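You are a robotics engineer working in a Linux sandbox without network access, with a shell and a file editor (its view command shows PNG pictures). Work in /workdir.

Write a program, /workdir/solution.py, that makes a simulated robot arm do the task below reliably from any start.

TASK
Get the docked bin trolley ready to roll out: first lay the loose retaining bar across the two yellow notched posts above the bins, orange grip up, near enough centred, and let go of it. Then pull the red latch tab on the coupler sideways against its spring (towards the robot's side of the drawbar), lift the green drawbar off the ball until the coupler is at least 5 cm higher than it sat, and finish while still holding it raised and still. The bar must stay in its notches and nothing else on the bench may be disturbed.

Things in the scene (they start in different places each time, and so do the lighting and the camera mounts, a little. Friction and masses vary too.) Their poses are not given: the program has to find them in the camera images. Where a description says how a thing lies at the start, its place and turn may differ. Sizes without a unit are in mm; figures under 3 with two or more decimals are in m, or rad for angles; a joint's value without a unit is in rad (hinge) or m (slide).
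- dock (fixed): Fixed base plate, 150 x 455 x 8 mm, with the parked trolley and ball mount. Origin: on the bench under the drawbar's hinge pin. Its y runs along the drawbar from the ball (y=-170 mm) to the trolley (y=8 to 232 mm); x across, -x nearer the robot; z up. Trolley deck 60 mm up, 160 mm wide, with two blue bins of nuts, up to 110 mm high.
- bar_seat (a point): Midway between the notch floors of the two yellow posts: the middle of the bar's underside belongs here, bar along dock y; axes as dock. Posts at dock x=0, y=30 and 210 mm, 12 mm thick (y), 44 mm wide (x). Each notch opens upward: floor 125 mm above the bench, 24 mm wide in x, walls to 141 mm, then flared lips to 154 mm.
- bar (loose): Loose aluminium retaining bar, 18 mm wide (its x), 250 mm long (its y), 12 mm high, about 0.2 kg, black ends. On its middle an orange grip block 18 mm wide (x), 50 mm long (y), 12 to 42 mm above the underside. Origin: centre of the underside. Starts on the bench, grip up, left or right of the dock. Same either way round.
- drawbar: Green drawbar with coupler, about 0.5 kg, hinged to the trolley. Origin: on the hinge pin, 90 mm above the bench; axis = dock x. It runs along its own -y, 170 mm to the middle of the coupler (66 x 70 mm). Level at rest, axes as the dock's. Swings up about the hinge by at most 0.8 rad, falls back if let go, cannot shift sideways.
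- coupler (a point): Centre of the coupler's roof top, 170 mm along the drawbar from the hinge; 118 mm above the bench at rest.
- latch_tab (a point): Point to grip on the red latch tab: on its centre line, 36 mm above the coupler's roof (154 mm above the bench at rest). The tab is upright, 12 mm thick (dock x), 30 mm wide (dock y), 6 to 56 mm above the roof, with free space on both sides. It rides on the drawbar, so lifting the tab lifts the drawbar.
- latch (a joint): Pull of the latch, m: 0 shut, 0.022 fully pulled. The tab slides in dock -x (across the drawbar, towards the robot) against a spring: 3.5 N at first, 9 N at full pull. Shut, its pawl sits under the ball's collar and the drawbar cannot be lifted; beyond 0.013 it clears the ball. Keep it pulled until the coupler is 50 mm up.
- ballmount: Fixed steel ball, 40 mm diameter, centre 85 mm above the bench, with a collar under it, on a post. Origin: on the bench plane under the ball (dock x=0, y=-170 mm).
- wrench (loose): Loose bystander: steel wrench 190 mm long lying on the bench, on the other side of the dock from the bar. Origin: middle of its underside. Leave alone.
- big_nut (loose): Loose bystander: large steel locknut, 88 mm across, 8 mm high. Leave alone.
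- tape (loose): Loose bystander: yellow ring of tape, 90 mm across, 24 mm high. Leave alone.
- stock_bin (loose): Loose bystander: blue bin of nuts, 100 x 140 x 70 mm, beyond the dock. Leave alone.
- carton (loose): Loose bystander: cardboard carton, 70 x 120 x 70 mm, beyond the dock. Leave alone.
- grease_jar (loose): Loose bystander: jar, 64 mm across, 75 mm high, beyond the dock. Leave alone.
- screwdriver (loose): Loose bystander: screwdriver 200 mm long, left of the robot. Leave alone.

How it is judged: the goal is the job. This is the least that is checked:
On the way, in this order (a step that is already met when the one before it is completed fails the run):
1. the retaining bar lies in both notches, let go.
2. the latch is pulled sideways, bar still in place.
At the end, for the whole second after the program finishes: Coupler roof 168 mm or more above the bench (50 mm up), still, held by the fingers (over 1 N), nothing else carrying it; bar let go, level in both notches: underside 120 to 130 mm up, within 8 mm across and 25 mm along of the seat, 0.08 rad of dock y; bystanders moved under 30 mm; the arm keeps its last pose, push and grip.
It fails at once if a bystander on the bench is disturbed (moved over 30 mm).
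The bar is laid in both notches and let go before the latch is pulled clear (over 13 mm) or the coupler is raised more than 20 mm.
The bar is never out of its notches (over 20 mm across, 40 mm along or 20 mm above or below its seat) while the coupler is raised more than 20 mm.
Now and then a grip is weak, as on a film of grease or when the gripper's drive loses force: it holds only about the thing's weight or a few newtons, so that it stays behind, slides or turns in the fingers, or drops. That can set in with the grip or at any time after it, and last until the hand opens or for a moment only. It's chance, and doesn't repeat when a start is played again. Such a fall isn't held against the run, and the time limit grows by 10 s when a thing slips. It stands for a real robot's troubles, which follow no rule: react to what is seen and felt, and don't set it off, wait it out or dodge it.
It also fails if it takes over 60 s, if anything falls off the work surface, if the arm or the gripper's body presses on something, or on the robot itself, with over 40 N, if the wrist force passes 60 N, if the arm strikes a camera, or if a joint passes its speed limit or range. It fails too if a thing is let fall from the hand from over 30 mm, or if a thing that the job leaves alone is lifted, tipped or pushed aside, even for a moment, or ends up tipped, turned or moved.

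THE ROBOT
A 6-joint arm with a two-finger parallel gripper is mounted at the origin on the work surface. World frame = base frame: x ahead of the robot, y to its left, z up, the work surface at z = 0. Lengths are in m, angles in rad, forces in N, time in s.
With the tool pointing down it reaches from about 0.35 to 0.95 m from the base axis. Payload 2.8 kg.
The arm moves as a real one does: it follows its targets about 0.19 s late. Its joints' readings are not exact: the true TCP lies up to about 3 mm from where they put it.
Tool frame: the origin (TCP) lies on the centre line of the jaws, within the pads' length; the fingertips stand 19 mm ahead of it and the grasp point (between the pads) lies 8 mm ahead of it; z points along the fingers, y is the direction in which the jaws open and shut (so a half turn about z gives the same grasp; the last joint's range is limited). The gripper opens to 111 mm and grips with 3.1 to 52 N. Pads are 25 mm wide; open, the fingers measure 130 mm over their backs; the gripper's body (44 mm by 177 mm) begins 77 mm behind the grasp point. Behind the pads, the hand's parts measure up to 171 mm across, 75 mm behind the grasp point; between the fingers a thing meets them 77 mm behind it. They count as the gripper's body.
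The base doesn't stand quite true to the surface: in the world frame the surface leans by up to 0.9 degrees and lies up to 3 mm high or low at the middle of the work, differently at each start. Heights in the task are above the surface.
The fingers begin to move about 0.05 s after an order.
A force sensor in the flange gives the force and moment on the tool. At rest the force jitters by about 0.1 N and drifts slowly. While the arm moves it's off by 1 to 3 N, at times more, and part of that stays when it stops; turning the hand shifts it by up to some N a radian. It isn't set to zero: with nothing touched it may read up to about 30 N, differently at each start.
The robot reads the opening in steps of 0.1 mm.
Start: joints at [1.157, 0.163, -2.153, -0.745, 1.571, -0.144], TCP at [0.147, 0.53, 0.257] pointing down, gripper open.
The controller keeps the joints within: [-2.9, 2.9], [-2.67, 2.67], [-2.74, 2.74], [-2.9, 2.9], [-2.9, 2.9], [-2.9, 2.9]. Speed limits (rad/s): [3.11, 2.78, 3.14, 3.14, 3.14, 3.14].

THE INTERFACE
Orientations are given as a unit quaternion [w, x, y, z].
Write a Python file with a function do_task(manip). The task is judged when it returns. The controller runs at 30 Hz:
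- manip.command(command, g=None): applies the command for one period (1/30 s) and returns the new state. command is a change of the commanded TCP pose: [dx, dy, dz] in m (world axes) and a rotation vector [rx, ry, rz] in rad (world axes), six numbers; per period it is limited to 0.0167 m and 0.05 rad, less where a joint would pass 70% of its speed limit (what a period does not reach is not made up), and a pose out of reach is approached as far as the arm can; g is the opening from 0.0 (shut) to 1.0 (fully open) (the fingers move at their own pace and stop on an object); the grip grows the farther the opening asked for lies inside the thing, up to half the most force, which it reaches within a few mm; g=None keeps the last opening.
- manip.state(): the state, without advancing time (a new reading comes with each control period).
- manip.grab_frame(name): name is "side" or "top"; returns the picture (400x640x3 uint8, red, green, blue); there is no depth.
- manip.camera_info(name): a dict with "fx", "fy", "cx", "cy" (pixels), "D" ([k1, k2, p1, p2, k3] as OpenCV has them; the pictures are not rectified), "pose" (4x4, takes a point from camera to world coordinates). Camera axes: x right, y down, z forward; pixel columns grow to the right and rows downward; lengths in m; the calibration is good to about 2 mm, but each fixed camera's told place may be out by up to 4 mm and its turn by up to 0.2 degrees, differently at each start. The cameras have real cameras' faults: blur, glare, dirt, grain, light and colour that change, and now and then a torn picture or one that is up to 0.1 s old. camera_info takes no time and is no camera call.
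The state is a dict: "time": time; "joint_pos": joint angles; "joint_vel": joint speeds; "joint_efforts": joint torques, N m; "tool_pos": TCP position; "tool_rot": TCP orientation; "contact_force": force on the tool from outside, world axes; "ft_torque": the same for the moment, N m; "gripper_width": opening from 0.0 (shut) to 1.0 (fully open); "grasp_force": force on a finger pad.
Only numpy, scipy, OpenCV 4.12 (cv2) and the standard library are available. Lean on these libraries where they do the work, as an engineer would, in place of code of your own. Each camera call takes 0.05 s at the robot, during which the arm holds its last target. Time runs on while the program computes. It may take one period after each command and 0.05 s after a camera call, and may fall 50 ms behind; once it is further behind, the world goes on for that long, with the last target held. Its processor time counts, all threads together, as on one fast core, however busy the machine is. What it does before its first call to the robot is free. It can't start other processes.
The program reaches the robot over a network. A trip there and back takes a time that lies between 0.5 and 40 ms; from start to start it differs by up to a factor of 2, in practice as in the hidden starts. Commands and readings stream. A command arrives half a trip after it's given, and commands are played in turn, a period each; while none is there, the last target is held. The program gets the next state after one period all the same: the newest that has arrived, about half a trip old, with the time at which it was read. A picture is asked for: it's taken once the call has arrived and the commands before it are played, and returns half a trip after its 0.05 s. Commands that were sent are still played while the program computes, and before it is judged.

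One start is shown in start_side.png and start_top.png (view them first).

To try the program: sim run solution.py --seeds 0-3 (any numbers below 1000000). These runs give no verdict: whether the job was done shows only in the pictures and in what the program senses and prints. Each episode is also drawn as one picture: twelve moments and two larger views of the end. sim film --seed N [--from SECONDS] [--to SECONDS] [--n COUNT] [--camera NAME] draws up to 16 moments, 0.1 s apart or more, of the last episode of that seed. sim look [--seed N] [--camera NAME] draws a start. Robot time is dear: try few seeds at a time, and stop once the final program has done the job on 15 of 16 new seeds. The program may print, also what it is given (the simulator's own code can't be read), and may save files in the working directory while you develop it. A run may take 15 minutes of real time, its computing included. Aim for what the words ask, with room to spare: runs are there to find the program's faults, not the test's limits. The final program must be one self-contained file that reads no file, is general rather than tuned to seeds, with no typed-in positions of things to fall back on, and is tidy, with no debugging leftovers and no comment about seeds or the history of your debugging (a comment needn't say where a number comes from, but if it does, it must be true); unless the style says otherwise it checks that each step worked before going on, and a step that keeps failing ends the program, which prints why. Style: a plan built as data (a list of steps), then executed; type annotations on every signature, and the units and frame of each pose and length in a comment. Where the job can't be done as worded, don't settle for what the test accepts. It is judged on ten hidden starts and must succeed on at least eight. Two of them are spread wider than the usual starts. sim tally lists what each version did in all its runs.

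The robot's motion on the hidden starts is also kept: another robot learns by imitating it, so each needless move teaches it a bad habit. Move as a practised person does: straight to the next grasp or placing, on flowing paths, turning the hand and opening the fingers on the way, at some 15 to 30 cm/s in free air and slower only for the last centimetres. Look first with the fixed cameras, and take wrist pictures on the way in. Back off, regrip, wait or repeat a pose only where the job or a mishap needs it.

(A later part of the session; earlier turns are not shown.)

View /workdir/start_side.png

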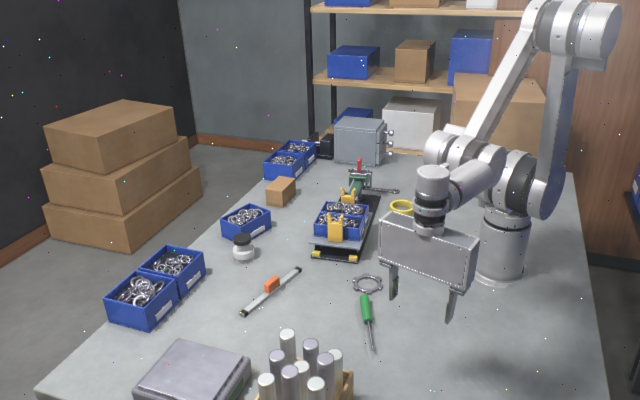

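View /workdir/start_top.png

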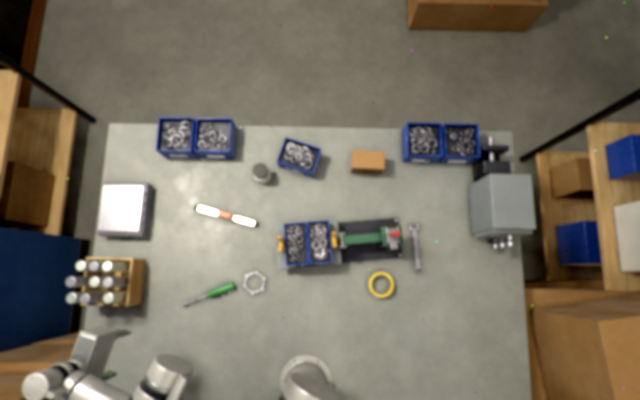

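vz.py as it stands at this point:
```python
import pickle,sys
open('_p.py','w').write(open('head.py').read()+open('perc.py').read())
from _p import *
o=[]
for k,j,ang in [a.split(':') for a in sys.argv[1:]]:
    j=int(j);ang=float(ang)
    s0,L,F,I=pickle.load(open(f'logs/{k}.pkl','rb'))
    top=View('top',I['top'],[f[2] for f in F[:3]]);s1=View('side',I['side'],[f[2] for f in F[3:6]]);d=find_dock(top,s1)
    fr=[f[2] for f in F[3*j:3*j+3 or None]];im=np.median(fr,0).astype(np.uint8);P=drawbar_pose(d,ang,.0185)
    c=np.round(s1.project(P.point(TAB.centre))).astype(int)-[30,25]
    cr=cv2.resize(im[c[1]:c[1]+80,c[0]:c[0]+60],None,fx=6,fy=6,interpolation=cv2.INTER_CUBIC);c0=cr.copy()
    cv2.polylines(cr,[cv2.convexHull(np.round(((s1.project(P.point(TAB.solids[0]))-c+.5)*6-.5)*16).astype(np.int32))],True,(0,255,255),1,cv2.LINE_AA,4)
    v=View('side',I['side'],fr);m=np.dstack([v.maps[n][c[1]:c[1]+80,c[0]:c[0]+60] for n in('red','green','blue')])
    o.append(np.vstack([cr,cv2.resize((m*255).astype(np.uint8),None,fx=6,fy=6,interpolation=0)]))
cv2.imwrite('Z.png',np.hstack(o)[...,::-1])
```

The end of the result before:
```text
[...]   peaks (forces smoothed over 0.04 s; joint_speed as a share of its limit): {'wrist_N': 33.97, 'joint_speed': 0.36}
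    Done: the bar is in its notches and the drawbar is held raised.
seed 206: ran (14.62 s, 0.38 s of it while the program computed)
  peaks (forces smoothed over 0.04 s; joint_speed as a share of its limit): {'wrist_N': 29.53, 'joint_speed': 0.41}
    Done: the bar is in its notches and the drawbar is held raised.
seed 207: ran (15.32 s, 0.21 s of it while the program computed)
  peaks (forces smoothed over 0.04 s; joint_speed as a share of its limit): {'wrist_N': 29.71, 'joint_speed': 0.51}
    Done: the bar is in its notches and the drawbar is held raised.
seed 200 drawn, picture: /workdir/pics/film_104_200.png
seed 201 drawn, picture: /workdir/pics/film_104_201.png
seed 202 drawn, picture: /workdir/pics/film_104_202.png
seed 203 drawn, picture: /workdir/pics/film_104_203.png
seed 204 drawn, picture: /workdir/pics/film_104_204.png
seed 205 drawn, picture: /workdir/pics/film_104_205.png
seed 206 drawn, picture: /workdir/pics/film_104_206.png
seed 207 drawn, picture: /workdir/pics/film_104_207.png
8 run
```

```bash
cd /workdir; sim run solution.py --seeds 208-215 | grep -v "printed\|drawn"; python3 - <<'E'
import cv2,glob,numpy as np
o=[]
for k in range(200,216):
    im=cv2.imread(sorted(glob.glob(f'pics/film_*_{k}.png'))[-1]);c=np.hstack([im[820:980,170:400],im[830:990,790:1020]]);c=cv2.resize(c,None,fx=1.1,fy=1.1)
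    cv2.putText(c,str(k),(3,15),0,.5,(0,255,255));o.append(cv2.resize(c,None,fx=1.3,fy=1.3))
o+=[o[0]*0]*2
cv2.imwrite('Z.png',np.vstack([np.hstack(o[i:i+3]) for i in range(0,18,3)]))
E
sim tally | tail -8; sed -n '/the job$/,$p' solution.py
```

View /workdir/Z.png

```text
seed 208: ran (18.37 s, 0.23 s of it while the program computed)
  peaks (forces smoothed over 0.04 s; joint_speed as a share of its limit): {'wrist_N': 25.88, 'joint_speed': 0.24}
    Done: the bar is in its notches and the drawbar is held raised.
seed 209: ran (15.18 s, 0.51 s of it while the program computed)
  peaks (forces smoothed over 0.04 s; joint_speed as a share of its limit): {'wrist_N': 30.09, 'joint_speed': 0.24}
    Done: the bar is in its notches and the drawbar is held raised.
seed 210: ran (14.49 s, 0.12 s of it while the program computed)
  peaks (forces smoothed over 0.04 s; joint_speed as a share of its limit): {'wrist_N': 28.83, 'joint_speed': 0.45}
    Done: the bar is in its notches and the drawbar is held raised.
seed 211: ran (18.2 s, 0.18 s of it while the program computed)
  peaks (forces smoothed over 0.04 s; joint_speed as a share of its limit): {'wrist_N': 27.28, 'joint_speed': 0.26}
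    Done: the bar is in its notches and the drawbar is held raised.
seed 212: ran (15.62 s, 0.07 s of it while the program computed)
  peaks (forces smoothed over 0.04 s; joint_speed as a share of its limit): {'wrist_N': 30.69, 'joint_speed': 0.45}
    Done: the bar is in its notches and the drawbar is held raised.
seed 213: ran (18.02 s, 0.08 s of it while the program computed)
  peaks (forces smoothed over 0.04 s; joint_speed as a share of its limit): {'wrist_N': 25.32, 'joint_speed': 0.41}
    Done: the bar is in its notches and the drawbar is held raised.
seed 214: ran (14.75 s, 0.07 s of it while the program computed)
  peaks (forces smoothed over 0.04 s; joint_speed as a share of its limit): {'wrist_N': 32.58, 'joint_speed': 0.49}
    The coupler is not seen; going by the grip and the arm's position.
    Done: the bar is in its notches and the drawbar is held raised.
seed 215: ran (19.74 s, 0.23 s of it while the program computed)
  peaks (forces smoothed over 0.04 s; joint_speed as a share of its limit): {'wrist_N': 32.01, 'joint_speed': 0.32}
    5.8 s, carry bar: the grip on the bar is weak
    Done: the bar is in its notches and the drawbar is held raised.
8 run
version 13, dev.py: 4 runs, on seeds 2-3,9,27; peak wrist force 64 N, highest fall 134 mm, largest shift of a thing to be left alone 3 mm
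version 14, dev.py: 6 runs, on seeds 1-3,5,9,27; peak wrist force 56 N, highest fall 33 mm, largest shift of a thing to be left alone 0 mm
version 15, solution.py: 8 runs, on seeds 100-107; peak wrist force 64 N, highest fall 0 mm, largest shift of a thing to be left alone 0 mm
version 16, dev.py: 1 runs, on seeds 107; peak wrist force 69 N, highest fall 0 mm, largest shift of a thing to be left alone 0 mm
version 17, dev.py: 3 runs, on seeds 12,27,107; peak wrist force 29 N, highest fall 0 mm, largest shift of a thing to be left alone 0 mm
version 18, dev.py: 3 runs, on seeds 1-3; peak wrist force 30 N, highest fall 109 mm, largest shift of a thing to be left alone 0 mm
version 19, dev.py: 2 runs, on seeds 3,107; peak wrist force 32 N, highest fall 109 mm, largest shift of a thing to be left alone 0 mm
version 20, solution.py as it stands: 16 runs, on seeds 200-215; peak wrist force 34 N, highest fall 2 mm, largest shift of a thing to be left alone 0 mm
# ---------------------------------------------------------------- the job

BAR_WIDTH = 0.018       # m
GRIP_LENGTH = 0.050     # m, of the bar's orange block
TAB_THICKNESS = 0.012   # m
OPENING = 0.050         # m, of the fingers when they let go and on the way to the tab
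WIDE_OPENING = 0.080    # m, for taking the orange block by its ends
LIGHT_GRIP = 7.0        # N, pad force at which the bar can give in the fingers
GRIP_STIFFNESS = 32e3   # N of pad force per m of opening inside the thing
SENSOR_LEVER = 0.2      # m, from the force sensor to the bar
TRAVEL_HEIGHT = 0.230   # m, world z of the grasp point when crossing the dock, the bar clear of the tab
CREEP_SPEED = 0.016     # m/s, at which the stiff arm touches things gently
AIM_BIAS = -0.003       # m, dock x: uncorrected, the hand arrives too far out on average
TAB_LEAD = 0.006        # m, dock -x: the tab is gripped off centre, on the side to which it can give
PULL = 0.018            # m, of the latch: well clear of the ball and short of the stop
LIFT_ANGLE = 0.47       # rad, of the drawbar: the coupler 74 mm up
LEAST_LIFT = 0.058      # m, that the coupler must be seen to have risen
RIGHTING_LEAN = 0.62    # rad, of the hand to either side when it rolls a tipped bar upright
ROOM = 0.013            # m, wanted between the hand and what it passes
TRIES = 5               # failures of one step that end the program

# What the hand and the bar keep clear of: m, dock frame.
DOCK_SOLIDS = (box((-0.075, 0.075), (-0.215, 0.240), (-0.1, 0.008)),    # base plate
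               box((-0.080, 0.080), (0.008, 0.232), (-0.1, 0.060)),     # trolley deck
               box((-0.072, 0.072), (0.040, 0.200), (-0.1, 0.110)),     # bins
               box((-0.027, 0.027), (0.024, 0.036), (-0.1, 0.154)),     # posts
               box((-0.027, 0.027), (0.204, 0.216), (-0.1, 0.154)),
               box((-0.025, 0.025), (-0.135, 0.010), (-0.1, 0.105)),    # drawbar
               box((-0.052, 0.040), (-0.205, -0.135), (-0.1, 0.124)),   # coupler and latch
               TAB.solids[0])
BENCH = box((-1.0, 1.0), (-1.0, 1.0), (-0.1, 0.0))
BEYOND_DOCK = box((0.06, 0.4), (-0.2, 0.22), (-0.1, 0.06))              # where bystanders stand close together


@dataclass
class Job:
    """What is known as the plan runs. Poses are in the world frame."""
    arm: Arm
    lookout: Pose                       # of the hand at the start, where it hides little from the cameras
    dock: Pose = field(init=False)
    bar: Pose = field(init=False)       # where the bar was last seen
    bar_start: Pose = field(init=False)     # where it first lay, a free place on the bench
    pick: Pose = field(init=False)      # of the hand where it takes the bar
    pick_opening: float = OPENING       # m, of the fingers there
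    seat: Pose = field(init=False)      # of the hand with the bar in its notches
    hold_x: float = field(init=False)   # m, dock x of the hand that holds the tab, were the latch shut
    first_views: Sequence[View] = ()    # top and side
    pixel_shifts: dict[str, Array] = field(default_factory=dict)    # px, seen minus modelled dock
    aim: float = AIM_BIAS               # m, dock x: added to the hand's goals on the dock
    bar_seen_seated: bool = False
    angle: float = 0.0                  # rad, of the drawbar
    pull: float = 0.0                   # m, of the latch

    def look(self, name: str) -> View:
        """A new view, aligned with the dock as first seen."""
        view = self.arm.look(name)
        view.principal += self.pixel_shifts[name]
        return view


def at_height(point: Array, height: float) -> Array:
    """The point (m, world) moved vertically to height (m, world)."""
    return np.r_[point[:2], height]


def distance_across(a: Array, b: Array) -> float:
    """Horizontal distance (m) between two points (m, world)."""
    return float(np.linalg.norm((a - b)[:2]))


def holds(arm: Arm, width: float) -> bool:
    """Whether the fingers are shut on something of this width (m), which may sit a little askew."""
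    return arm.squeezing and -0.004 < arm.gap - width < 0.006


def check_grip(arm: Arm, width: float, thing: str) -> None:
    """Fail unless the fingers are shut on something of this width (m)."""
    if not holds(arm, width):
        raise StepFailed(f"the {thing} is not in the fingers (opening {arm.gap * 1000:.0f} mm)")


def check_firm(arm: Arm, thing: str) -> None:
    """Fail if the grip has lost its force."""
    if arm.grip_weak:
        raise StepFailed(f"the grip on the {thing} is weak")


def close_on(arm: Arm, width: float, thing: str) -> Array:
    """Shut the fingers on a thing of this width (m). Returns, for each period, the opening (m)
    and the force (N, world)."""
    arm.zero_force()
    arm.squeezing = True
    record = []
    for _ in range(round(1.0 / PERIOD)):
        arm.nudge(YIELD_RATE * beyond(arm.force, 10.0), 0.0)
        record.append([arm.gap, *arm.force])
        if min(list(arm.pad_forces)[-3:]) > FIRM_GRIP:
            break
    check_grip(arm, width, thing)
    check_firm(arm, thing)
    return np.array(record)


def let_go(arm: Arm, opening: float = OPENING) -> None:
    """Order an opening (m) and wait until the fingers are clear of what they held."""
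    arm.squeezing = False
    for _ in range(round(1.0 / PERIOD)):
        arm.hold(PERIOD, opening)
        if arm.gap > opening - 0.014:
            return
    raise StepFailed("the fingers do not open")


def hand_points(opening: float) -> Array:
    """Points on the fingers, the body and the wrist at this opening (m): m, tool axes from the grasp point."""
    back = opening / 2 + 0.0095
    return np.array([*product((-0.0125, 0.0125), (-back, back), np.linspace(0.011, -0.07, 7)),
                     *product((-0.022, 0.022), np.linspace(-0.089, 0.089, 13), (-0.075, -0.11, -0.14)),
                     *product((-0.035, 0.035), (-0.035, 0.035), (-0.17, -0.2))])


def clearance(points: Array, solids: Sequence[Array]) -> float:
    """Least distance (m) from points to boxes, both in m in the dock frame; negative inside."""
    lows, highs = np.min(solids, axis=1), np.max(solids, axis=1)
    gaps = np.maximum(lows - points[:, None], points[:, None] - highs)
    return float((np.linalg.norm(np.maximum(gaps, 0), axis=2) + np.minimum(gaps.max(axis=2), 0)).min())


def way_in(goal: Pose) -> Array:
    """The offset (world) per m of height from which the hand comes down on a pose (world): along
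    its fingers, but never far from the vertical."""
    lean = -goal.rot.apply(UP)[:2]
    return np.r_[lean * min(1.0, 0.35 / max(np.linalg.norm(lean), 1e-9)), 1.0]


def round_the_base(start: Array, end: Array) -> list[Array]:
    """The corner (m, world), if one is needed, that keeps a move between two points (m, world)
    away from the robot's base."""
    line = np.linspace(start, end, 50)
    radii = np.linalg.norm(line[:, :2], axis=1)
    nearest = line[np.argmin(radii)]
    if radii.min() > min(NEAREST_RADIUS, radii[0] - 0.02, radii[-1] - 0.02):
        return []
    return [at_height(nearest * (NEAREST_RADIUS + 0.02) / radii.min(), nearest[2])]


def reach_down(arm: Arm, goal: Pose, opening: float, end_speed: float = 0.0) -> None:
    """Swing over the dock and come down on a pose (world) at end_speed (m/s), setting the
    opening (m) on the way."""
    start, above = arm.target.pos, goal.pos + way_in(goal) * max(TRAVEL_HEIGHT - goal.pos[2], 0.07)
    detour = round_the_base(start, above)
    path = rounded([start, *detour, above, goal.pos], [0.3] * len(detour) + [0.65 * (above[2] - goal.pos[2])])
    if distance_across(start, goal.pos) < 0.015:
        path = rounded([start, goal.pos], [])
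    arm.follow(timed(path, arm.target.rot, goal.rot, (0.0, 0.09), end_speed), opening)


def feel_down(arm: Arm, goal: Pose, opening: float) -> None:
    """As reach_down, but creep the last 2 cm, and stay just above whatever the fingers touch."""
    reach_down(arm, Pose(goal.pos + 0.02 * UP, goal.rot), opening, CREEP_SPEED)
    arm.zero_force()
    while arm.force[2] < 3.0 and arm.target.pos[2] > goal.pos[2] - 0.003:
        arm.nudge(-CREEP_SPEED * UP)
    if arm.force[2] >= 3.0:
        arm.jump(at_height(arm.target.pos, arm.pose.pos[2] + 0.001))


def set_down(arm: Arm, rest: Pose, width: float, sideways: Array | None = None) -> None:
    """Lower the bar, held lightly across width (m), towards the hand pose (world) at which it should
    rest, until it is carried. Given a direction (world), step aside from whatever pushes along it."""
    arm.zero_force()
    ease = False                    # a grip that is weak already is not eased
    light, widest = arm.gap - 0.0001, arm.gap + 0.001   # m, openings; the first is trimmed by the pad force
    pressed, calm = 0.0, 0.0        # s since the last sidestep: with the bar carried, and in all
    for tick in range(round(6.0 / PERIOD)):
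        check_grip(arm, width, "bar")
        support, height = arm.force[2], arm.pose.pos[2] - rest.pos[2]
        pressed, calm = pressed + PERIOD * (support > 3.5), calm + PERIOD
        ease |= not arm.grip_weak
        # Support higher up may be a lip's and has to last. A weak grip lets the bar slide up
        # in the fingers unfelt, hence the lower bound on the height.
        at_rest = support > 3.5 and (sideways is None or height < 0.007 or pressed > 0.5)
        if at_rest or height < -0.008:
            arm.jump(at_height(arm.target.pos, arm.pose.pos[2] - 0.0005))
            return
        # The moment shows a sideways push (N) with less noise than the force does.
        push = 0.0 if sideways is None else arm.moment @ np.cross(sideways, UP) / SENSOR_LEVER
        if abs(push) > max(1.3, 0.5 * support) and calm > 0.25:
            step = np.clip(0.003 + 0.6 * (height - 0.018), 0.003, 0.006)    # m: wider higher up the lip
            level = arm.pose.pos[2] - 0.001 if support > 1.0 else arm.target.pos[2]
            arm.jump(at_height(arm.target.pos, level) + np.sign(push) * step * sideways)
            pressed, calm = 0.0, 0.0
            continue
        if tick > LAG and support < 1.5:
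            light += 0.2 * (arm.state["grasp_force"] - LIGHT_GRIP) / GRIP_STIFFNESS
        arm.nudge(-CREEP_SPEED * np.clip((7.0 - support) / 5.0, -0.5, 1.0) * UP, min(light, widest) if ease else None)
    raise StepFailed("the bar does not come to rest")


# ---------------------------------------------------------------- steps with the bar

def survey(job: Job) -> None:
    """Find the dock and the bar with the fixed cameras."""
    views = job.first_views = job.arm.look("top"), job.arm.look("side")
    job.dock = find_dock(views)
    job.bar = job.bar_start = find_bar(views, job.dock)
    for view in views:
        shifts = [pixel - view.project(job.dock.point(part.centre))
                  for part in DOCK_PARTS if (pixel := view.match(part, job.dock)) is not None]
        job.pixel_shifts[view.name] = np.mean(shifts, axis=0) if shifts else np.zeros(2)


def bar_tipped(job: Job) -> bool:
    """Whether the bar lies on its side."""
    return bool(job.bar.rot.apply(UP)[2] < 0.6)


def check_room(job: Job, hand: Pose, opening: float) -> None:
    """Fail if the hand at this pose (world) and opening (m) would be inside the dock or among the
    things beyond it."""
    if clearance(job.dock.local(hand.point(hand_points(opening))), (*DOCK_SOLIDS, BEYOND_DOCK)) < 0:
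        raise StepFailed("the bar has fallen where the hand has no room to take it")


def right_bar(job: Job) -> None:
    """Take a tipped bar by the ends of its orange block, roll it nearly upright on the way to
    where it first lay, and let it settle there."""
    arm = job.arm
    side = np.sign(job.bar.rot.apply(ACROSS)[2])        # the bar's x side that faces up
    # The hand in the bar's frame: jaws along the bar, leaning over the block, clear of the aluminium.
< truncated lines 266-301 >
...      hand = pose_for(height, lean)
        points = hand.point(hand_points(opening))
        swept = np.vstack([points + rise * way_in(hand) for rise in (0.0, 0.02, 0.04)])
        rooms = np.array([clearance(job.dock.local(swept), (*DOCK_SOLIDS, BENCH)),
                          (opening - BAR_WIDTH - 0.015 * abs(lean)) / 2])
        return float(np.sum(np.maximum(0, 1 - rooms / ROOM) ** 2) + 0.4 * abs(lean) + 5 * height)

    height, lean, opening = min(product((0.028, 0.034), (0.0, -0.1, 0.1, -0.2, 0.2, -0.3, 0.3),
                                        (0.044, 0.039, 0.034)), key=cost)
    return pose_for(height, lean), height, opening


def reach_bar(job: Job) -> None:
    """Bring the open fingers down around the bar's grip."""
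    hand, height, job.pick_opening = choose_grasp(job)
    aim, square = job.dock.rot.apply(job.aim * ACROSS), job.dock.rot * DOWNWARD
    job.pick, job.seat, _ = job.arm.least_turning([Pose(hand.pos + aim, hand.rot),
                                                   Pose(job.dock.point(SEAT + height * UP) + aim, square),
                                                   Pose(job.dock.point(TAB_GRASP), square)])
    if np.linalg.norm(job.bar.pos - job.bar_start.pos) < 0.03:
        reach_down(job.arm, job.pick, job.pick_opening)
    else:
        check_room(job, hand, job.pick_opening)
        feel_down(job.arm, job.pick, job.pick_opening)
    job.arm.hold(0.1)


def grip_bar(job: Job) -> None:
    """Shut the fingers on the grip, which centres the bar between them."""
    close_on(job.arm, BAR_WIDTH, "bar")


def over_pick(job: Job) -> bool:
    """Whether the hand is still over the place where it took the bar."""
    return distance_across(job.arm.target.pos, job.pick.pos) < 0.04


def way_out(job: Job) -> Array:
    """The offset (world) per m of height along which the bar is lifted: straight up, unless it would
    brush the dock."""
    if job.bar.pos[2] > 0.02:
        return UP
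    points = job.dock.local(job.bar.point(box((-0.009, 0.009), np.linspace(-0.125, 0.125, 26), (0.0,))))

    def cost(slope: Array) -> float:
        swept = np.vstack([points + rise * slope for rise in (0.045, 0.09, 0.135)])
        return max(0.0, 1 - clearance(swept, DOCK_SOLIDS) / (1.5 * ROOM)) + 0.3 * float(np.linalg.norm(slope[:2]))

    slopes = [np.array([x, y, 1.0]) for x, y in product((0.0, -0.2, 0.2), repeat=2)]
    return job.dock.rot.apply(min(slopes, key=cost))


def carry_bar(job: Job) -> None:
    """Lift the bar and bring it to the notches' lips. If the grip weakens once the bar is under
    way, the notches are the nearest place to set it down."""
    arm, start = job.arm, job.arm.target
    corners = [start.pos, start.pos + (TRAVEL_HEIGHT - start.pos[2]) * way_out(job),
               at_height(job.seat.pos, TRAVEL_HEIGHT), job.seat.pos + 0.027 * UP]
    lead = max(0.0, 0.16 - start.pos[2])    # m, risen before the bar's ends may swing
    slipped = False
    for _ in arm.following(timed(rounded(corners, [0.08, 0.04]), start.rot, job.seat.rot,
                                 (lead, 0.05), CREEP_SPEED)):
        check_grip(arm, BAR_WIDTH, "bar")
        if over_pick(job):
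            check_firm(arm, "bar")
        slipped |= arm.state["grasp_force"] < FIRM_GRIP
        if slipped and np.linalg.norm(arm.target.pos - job.seat.pos) < 0.04:
            return      # the bar may hang lower now, so the slow descent starts early


def seat_bar(job: Job) -> None:
    """Lay the bar in the notches and let go. Where they took it tells how far off the aim was."""
    set_down(job.arm, job.seat, BAR_WIDTH, job.dock.rot.apply(ACROSS))
    let_go(job.arm)
    job.aim = float(job.dock.local(job.arm.target.pos)[0])


def confirm_bar(job: Job) -> None:
    """See that the bar lies in the notches, while the hand settles at the tab."""
    if job.bar_seen_seated:
        job.arm.hold(LAG * PERIOD)
        return
    side, seated = job.look("side"), Pose(job.dock.point(SEAT), job.dock.rot)
    pixel = side.match(GRIP, seated)
    if pixel is None or (np.abs(pixel - side.project(seated.point(GRIP.centre))) > (3.0, 3.5)).any():
        raise StepFailed("the bar is not seen in its notches")
    job.bar_seen_seated = True


# ---------------------------------------------------------------- steps with the drawbar

def reach_tab(job: Job) -> None:
    """Bring the open fingers down around the tab."""
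    arm, drawbar = job.arm, drawbar_pose(job.dock, job.angle, job.pull + TAB_LEAD - job.aim)
    grasp, = arm.least_turning([Pose(drawbar.point(TAB_GRASP), drawbar.rot * DOWNWARD)])
    start, above = arm.target.pos, drawbar.point(TAB_GRASP + 0.055 * UP)
    detour = round_the_base(at_height(start, max(start[2], above[2])), above)
    corners = [start, at_height(start, max(start[2], above[2])), *detour, above, grasp.pos]
    radii = [0.04, *[0.3] * len(detour), 0.04]
    if (np.abs(drawbar.local(start) - TAB_GRASP) < (0.013, 0.06, 0.08)).all():
        corners, radii = [start, grasp.pos], []     # the fingers already straddle the tab's plane
    arm.follow(timed(rounded(corners, radii), arm.target.rot, grasp.rot, (0.03, 0.04), 0.0), OPENING)


def grip_tab(job: Job) -> None:
    """Shut the fingers on the tab. The far finger meets it first and draws it along: the opening
    at which the spring is first felt tells by how much."""
    record = close_on(job.arm, TAB_THICKNESS, "tab")
    gaps, spring = record[:, 0], record[:, 1:] @ job.dock.rot.apply(ACROSS)
    free = np.flatnonzero(spring < 2.0)
    if len(free) and free[-1] < len(gaps) - 1:
        job.pull = float(np.clip((gaps[free[-1]:free[-1] + 2].mean() - gaps[-1]) / 2, 0.0, 2 * TAB_LEAD))
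    job.hold_x = float(job.dock.local(job.arm.pose.pos)[0]) + job.pull


def felt_pull(job: Job) -> float:
    """The latch's pull (m), from where the hand that holds the tab is measured to be."""
    return job.hold_x - float(job.dock.local(job.arm.pose.pos)[0])


def working_drawbar(job: Job, angle: float, pull: float, seconds: float, settle: float) -> Iterator[Array]:
    """Take the held tab smoothly to a drawbar angle (rad) and a latch pull (m), then stay there for
    settle (s). The hand makes up for its joints' friction in the pull and gives way to forces beyond
    those of the spring and the weight. Yields the force (N, drawbar's axes) after each period."""
    arm = job.arm
    usual, slack = (6.0, 0.0, -2.0), (7.0, 3.0, 4.0)    # N, drawbar's axes
    first_angle, first_pull = job.angle, job.pull
    frame = drawbar_pose(job.dock, first_angle, first_pull)
    held, turned = frame.local(arm.target.pos), frame.rot.inv() * arm.target.rot    # the hand in that frame
    due = deque([first_pull] * LAG, maxlen=LAG)         # m, the pulls asked for in the last periods
    force = frame.rot.inv().apply(arm.force)
    for tick in range(round((seconds + settle) / PERIOD)):
        share = smoothstep((tick + 1) * PERIOD / seconds)
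        job.angle = first_angle + share * (angle - first_angle)
        job.pull = first_pull + share * (pull - first_pull)
        excess = beyond(force - usual, slack)
        held = held + PERIOD * YIELD_RATE * excess
        if excess[0] <= 0:
            held = held + PERIOD * 2.0 * (felt_pull(job) - due[0]) * ACROSS
        due.append(job.pull)
        frame = drawbar_pose(job.dock, job.angle, job.pull)
        arm.command(Pose(frame.point(held), frame.rot * turned))
        check_grip(arm, TAB_THICKNESS, "tab")
        force = frame.rot.inv().apply(arm.force)
        if np.linalg.norm(force) > 42.0:
            arm.jump(arm.pose.pos)
            raise StepFailed("the drawbar is jammed")
        yield force


def pull_latch(job: Job) -> None:
    """Draw the tab towards the robot until the pawl is clear of the ball or the latch at its stop."""
    for force in working_drawbar(job, job.angle, PULL, 0.7, 1.5):
        check_firm(job.arm, "tab")
        if felt_pull(job) > PULL - 0.002 or force[0] > 18.0:
            return
    raise StepFailed("the latch does not come clear")


def lift_drawbar(job: Job) -> None:
    """Swing the drawbar up about its hinge, the latch kept pulled, and come to rest."""
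    for force in working_drawbar(job, LIFT_ANGLE, PULL, 1.1, 0.3):
        check_firm(job.arm, "tab")
        if force[2] < -24.0:
            job.arm.jump(job.arm.pose.pos)
            raise StepFailed("the drawbar is still caught on the ball")


def confirm_lift(job: Job) -> None:
    """See that the coupler is up, and feel that the tab is still firmly held."""
    angle = find_drawbar(job.look("side"), job.dock)
    if angle is None:
        print("The coupler is not seen; going by the grip and the arm's position.")
        angle = job.angle
    lift = drawbar_pose(job.dock, angle, 0.0).point(COUPLER)[2] - job.dock.point(COUPLER)[2]
    job.arm.hold(WEAK_PERIODS * PERIOD)
    check_grip(job.arm, TAB_THICKNESS, "tab")
    check_firm(job.arm, "tab")
    if lift < LEAST_LIFT:
        raise StepFailed(f"the coupler is only {lift * 1000:.0f} mm up")


# ---------------------------------------------------------------- recoveries: each names the step to go on from

def look_again(job: Job) -> str:
    """Give a passing fault in the pictures time to clear."""
    job.arm.hold(0.3)
    return "survey"


def recover_bar(job: Job) -> str:
    """Set a badly held bar back down to grip it anew; if it is out of the hand, find it again."""
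    arm = job.arm
    if not holds(arm, BAR_WIDTH):
        return refind_bar(job)
    if not over_pick(job):
        return "carry bar"
    start = arm.target.pos
    if start[2] - job.pick.pos[2] > 0.03:
        way = way_out(job)
        corners = [start, job.pick.pos + (start[2] - job.pick.pos[2]) * way, job.pick.pos + 0.022 * way]
        for _ in arm.following(timed(rounded(corners, [0.04]), arm.target.rot, job.pick.rot,
                                     (0.0, 0.0), CREEP_SPEED)):
            check_grip(arm, BAR_WIDTH, "bar")
    if start[2] - job.pick.pos[2] > 0.004:
        set_down(arm, job.pick, BAR_WIDTH)
    let_go(arm, job.pick_opening)
    return "reach bar"


def refind_bar(job: Job) -> str:
    """Look where the bar lies: from just above if it has stayed behind on the bench, else from the lookout."""
    arm, start = job.arm, job.arm.target
    if arm.squeezing:
        let_go(arm, max(job.pick_opening, arm.gap + 0.02))
    bar = None
    if job.bar.pos[2] < 0.005 and np.linalg.norm(start.pos - job.bar.point(GRIP.centre)) < 0.1:
        upright = Rotation.align_vectors([-UP], [start.rot.apply(UP)])[0] * start.rot
        arm.follow(timed(rounded([start.pos, start.pos + (0.17 - start.pos[2]) * way_in(start)], []),
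                         start.rot, upright, (0.08, 0.0), 0.0))
        bar = find_bar_near((job.look("top"), job.look("side")), job.bar)
    if bar is None:
        start, (lookout,) = arm.target, arm.least_turning([job.lookout])
        raised = start.pos + (lookout.pos[2] - start.pos[2]) * way_in(start)
        path = rounded([start.pos, raised, *round_the_base(raised, lookout.pos), lookout.pos], [0.06, 0.3])
        arm.follow(timed(path, start.rot, lookout.rot, (0.08, 0.0), 0.0))
        views = job.look("top"), job.look("side")
        for view, first in zip(views, job.first_views):
            view.subtract(first, job.bar_start)
        bar = find_fallen_bar(*views, job.dock)
    if bar is None:
        raise StepFailed("the bar is not seen")
    centred = (np.abs(job.dock.local(bar.pos) - SEAT) < (0.007, 0.015, 0.008)).all()
    axes = (job.dock.rot.inv() * bar.rot).as_matrix()
    job.bar = bar
    job.bar_seen_seated = bool(centred and abs(axes[1, 1]) > 0.997 and axes[2, 2] > 0.9)
    return "reach tab" if job.bar_seen_seated else "right bar"


def resting_angle(job: Job) -> float:
    """The angle (rad) at which the free drawbar comes to rest: level, or with its pawl on top of the ball."""
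    before = np.inf
    for _ in range(8):
        angle = find_drawbar(job.look("side"), job.dock) or 0.0
        if angle < 0.05:
            return 0.0
        if abs(angle - before) < 0.015:
            return angle
        before = angle
        job.arm.hold(0.2)
    raise StepFailed("the drawbar does not come to rest")


def recover_tab(job: Job) -> str:
    """Put the drawbar back on the ball if it is still held, let go, and see where it rests."""
    arm = job.arm
    if holds(arm, TAB_THICKNESS) and job.angle > 0.0:
        seen = find_drawbar(job.look("side"), job.dock)
        job.angle = job.angle if seen is None else min(job.angle, seen)
        for force in working_drawbar(job, 0.0, job.pull, 0.3 + 2.5 * job.angle, 0.1):
            if force[2] > 8.0:
                arm.jump(arm.pose.pos)
                break
    if holds(arm, TAB_THICKNESS) and job.pull > 2 * TAB_LEAD:
        for _ in working_drawbar(job, job.angle, TAB_LEAD, 0.4, 0.0):
            pass
    let_go(arm)
    job.angle, job.pull = resting_angle(job), 0.0
    return "reach tab"


# ---------------------------------------------------------------- the plan

@dataclass(frozen=True)
class Step:
    """One step of the plan. Its action raises StepFailed if its check does not pass."""
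    name: str
    action: Callable[[Job], None]
    recovery: Callable[[Job], str]
    only_if: Callable[[Job], bool] | None = None


PLAN = [
    Step("survey", survey, look_again),
    Step("right bar", right_bar, refind_bar, only_if=bar_tipped),
    Step("reach bar", reach_bar, refind_bar),
    Step("grip bar", grip_bar, recover_bar),
    Step("carry bar", carry_bar, recover_bar),
    Step("seat bar", seat_bar, recover_bar),
    Step("reach tab", reach_tab, recover_tab),
    Step("confirm bar", confirm_bar, refind_bar),
    Step("grip tab", grip_tab, recover_tab),
    Step("pull latch", pull_latch, recover_tab),
    Step("lift drawbar", lift_drawbar, recover_tab),
    Step("confirm lift", confirm_lift, recover_tab),
]


def do_task(manip: Any) -> None:
    """Execute the plan. A failed step, or a failed recovery from it, is followed by its recovery."""
    arm = Arm(manip)
    job, names = Job(arm, lookout=arm.pose), [step.name for step in PLAN]
    failures = dict.fromkeys(names, 0)
    index, recovering = 0, False
    while index < len(PLAN):
        step = PLAN[index]
        try:
            if recovering:
                index, recovering = names.index(step.recovery(job)), False
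                continue
            if step.only_if is None or step.only_if(job):
                step.action(job)
            index += 1
        except StepFailed as failure:
            failures[step.name] += 1
            recovering = True
            print(f"{arm.state['time']:.1f} s, {step.name}: {failure}")
            if failures[step.name] == TRIES:
                print(f"Stopped: '{step.name}' failed {TRIES} times, the last time because {failure}.")
                return
    print("Done: the bar is in its notches and the drawbar is held raised.")
```

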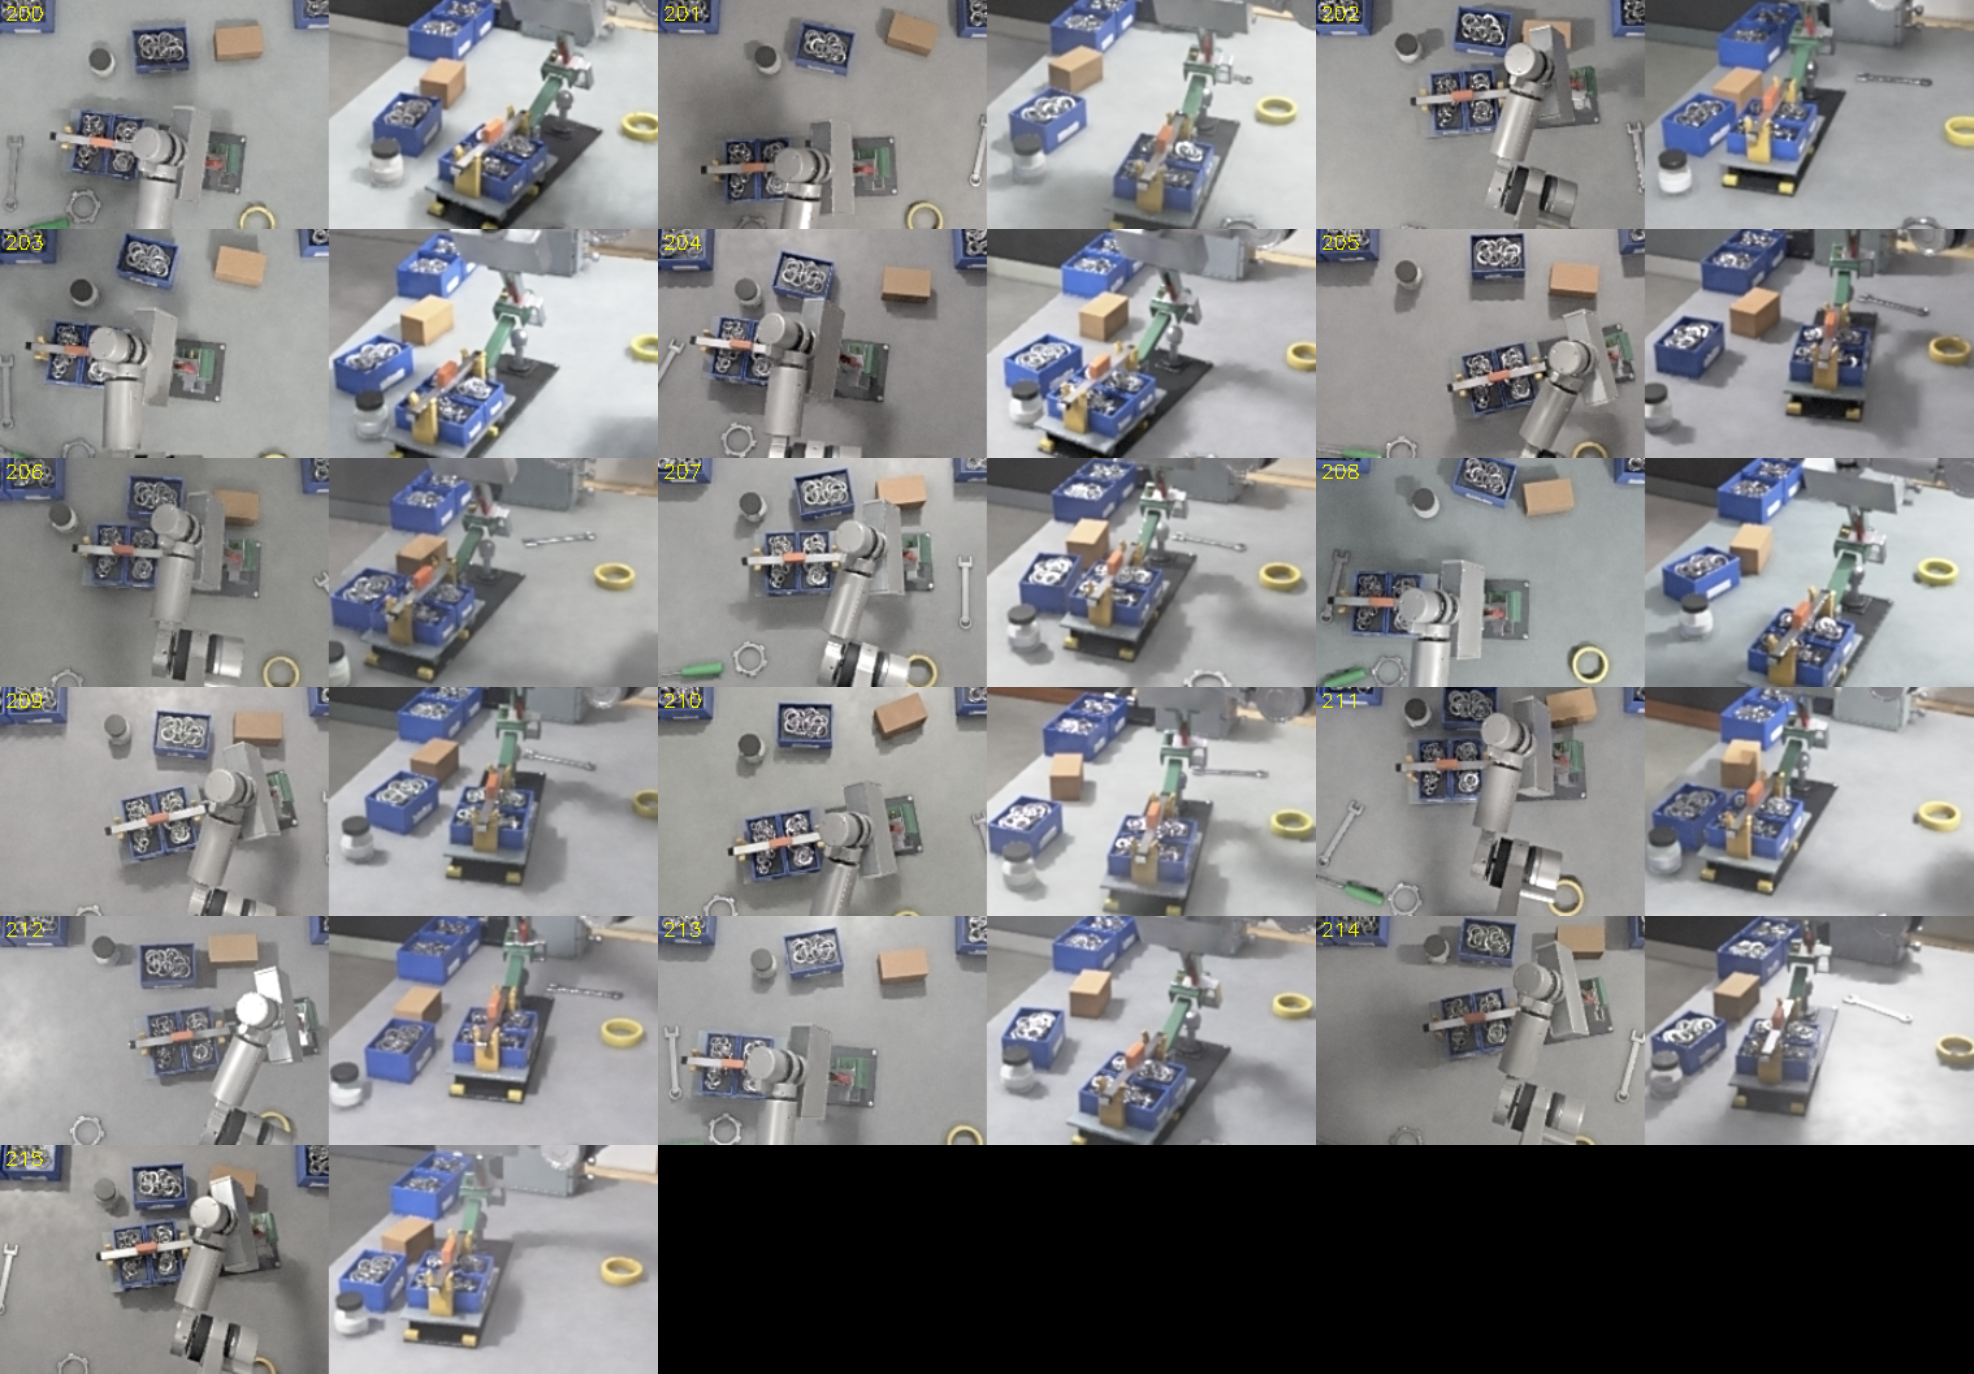

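```bash
cd /workdir; python3 - <<'E'
import pickle,numpy as np,ast
for k in('2076','2555','4720','8269','3693','0690'):
    s0,L,F,I=pickle.load(open(f'logs/{k}.pkl','rb'));a,b=L[-4][3],L[-1][3]
    print(k,L[-1][0],'end speed mm/s',round(np.linalg.norm(b['tool_pos']-a['tool_pos'])/(b['time']-a['time'])*1e3,1))
t=ast.parse(open('solution.py').read())
print('unannotated',[f.name for f in ast.walk(t) if isinstance(f,ast.FunctionDef) and (f.returns is None or any(a.annotation is None and a.arg!='self' for a in f.args.args))])
E
grep -nE "DBG|seed|open\(|pickle|\.tag" solution.py; wc -l solution.py; mkdir -p dev; mv *.py *.sh o.txt [A-Z].png d logs dev/ ; mv dev/solution.py .; rm -rf __pycache__; ls; sim tally | tail -1
```

```text
2076 confirm_lift end speed mm/s 0.4
2555 confirm_lift end speed mm/s 0.6
4720 confirm_lift end speed mm/s 0.4
8269 confirm_lift end speed mm/s 0.3
3693 confirm_lift end speed mm/s 0.6
0690 confirm_lift end speed mm/s 0.4
unannotated []
1144 solution.py
dev
pics
solution.py
start_side.png
start_top.png
version 20, solution.py as it stands: 16 runs, on seeds 200-215; peak wrist force 34 N, highest fall 2 mm, largest shift of a thing to be left alone 0 mm
```

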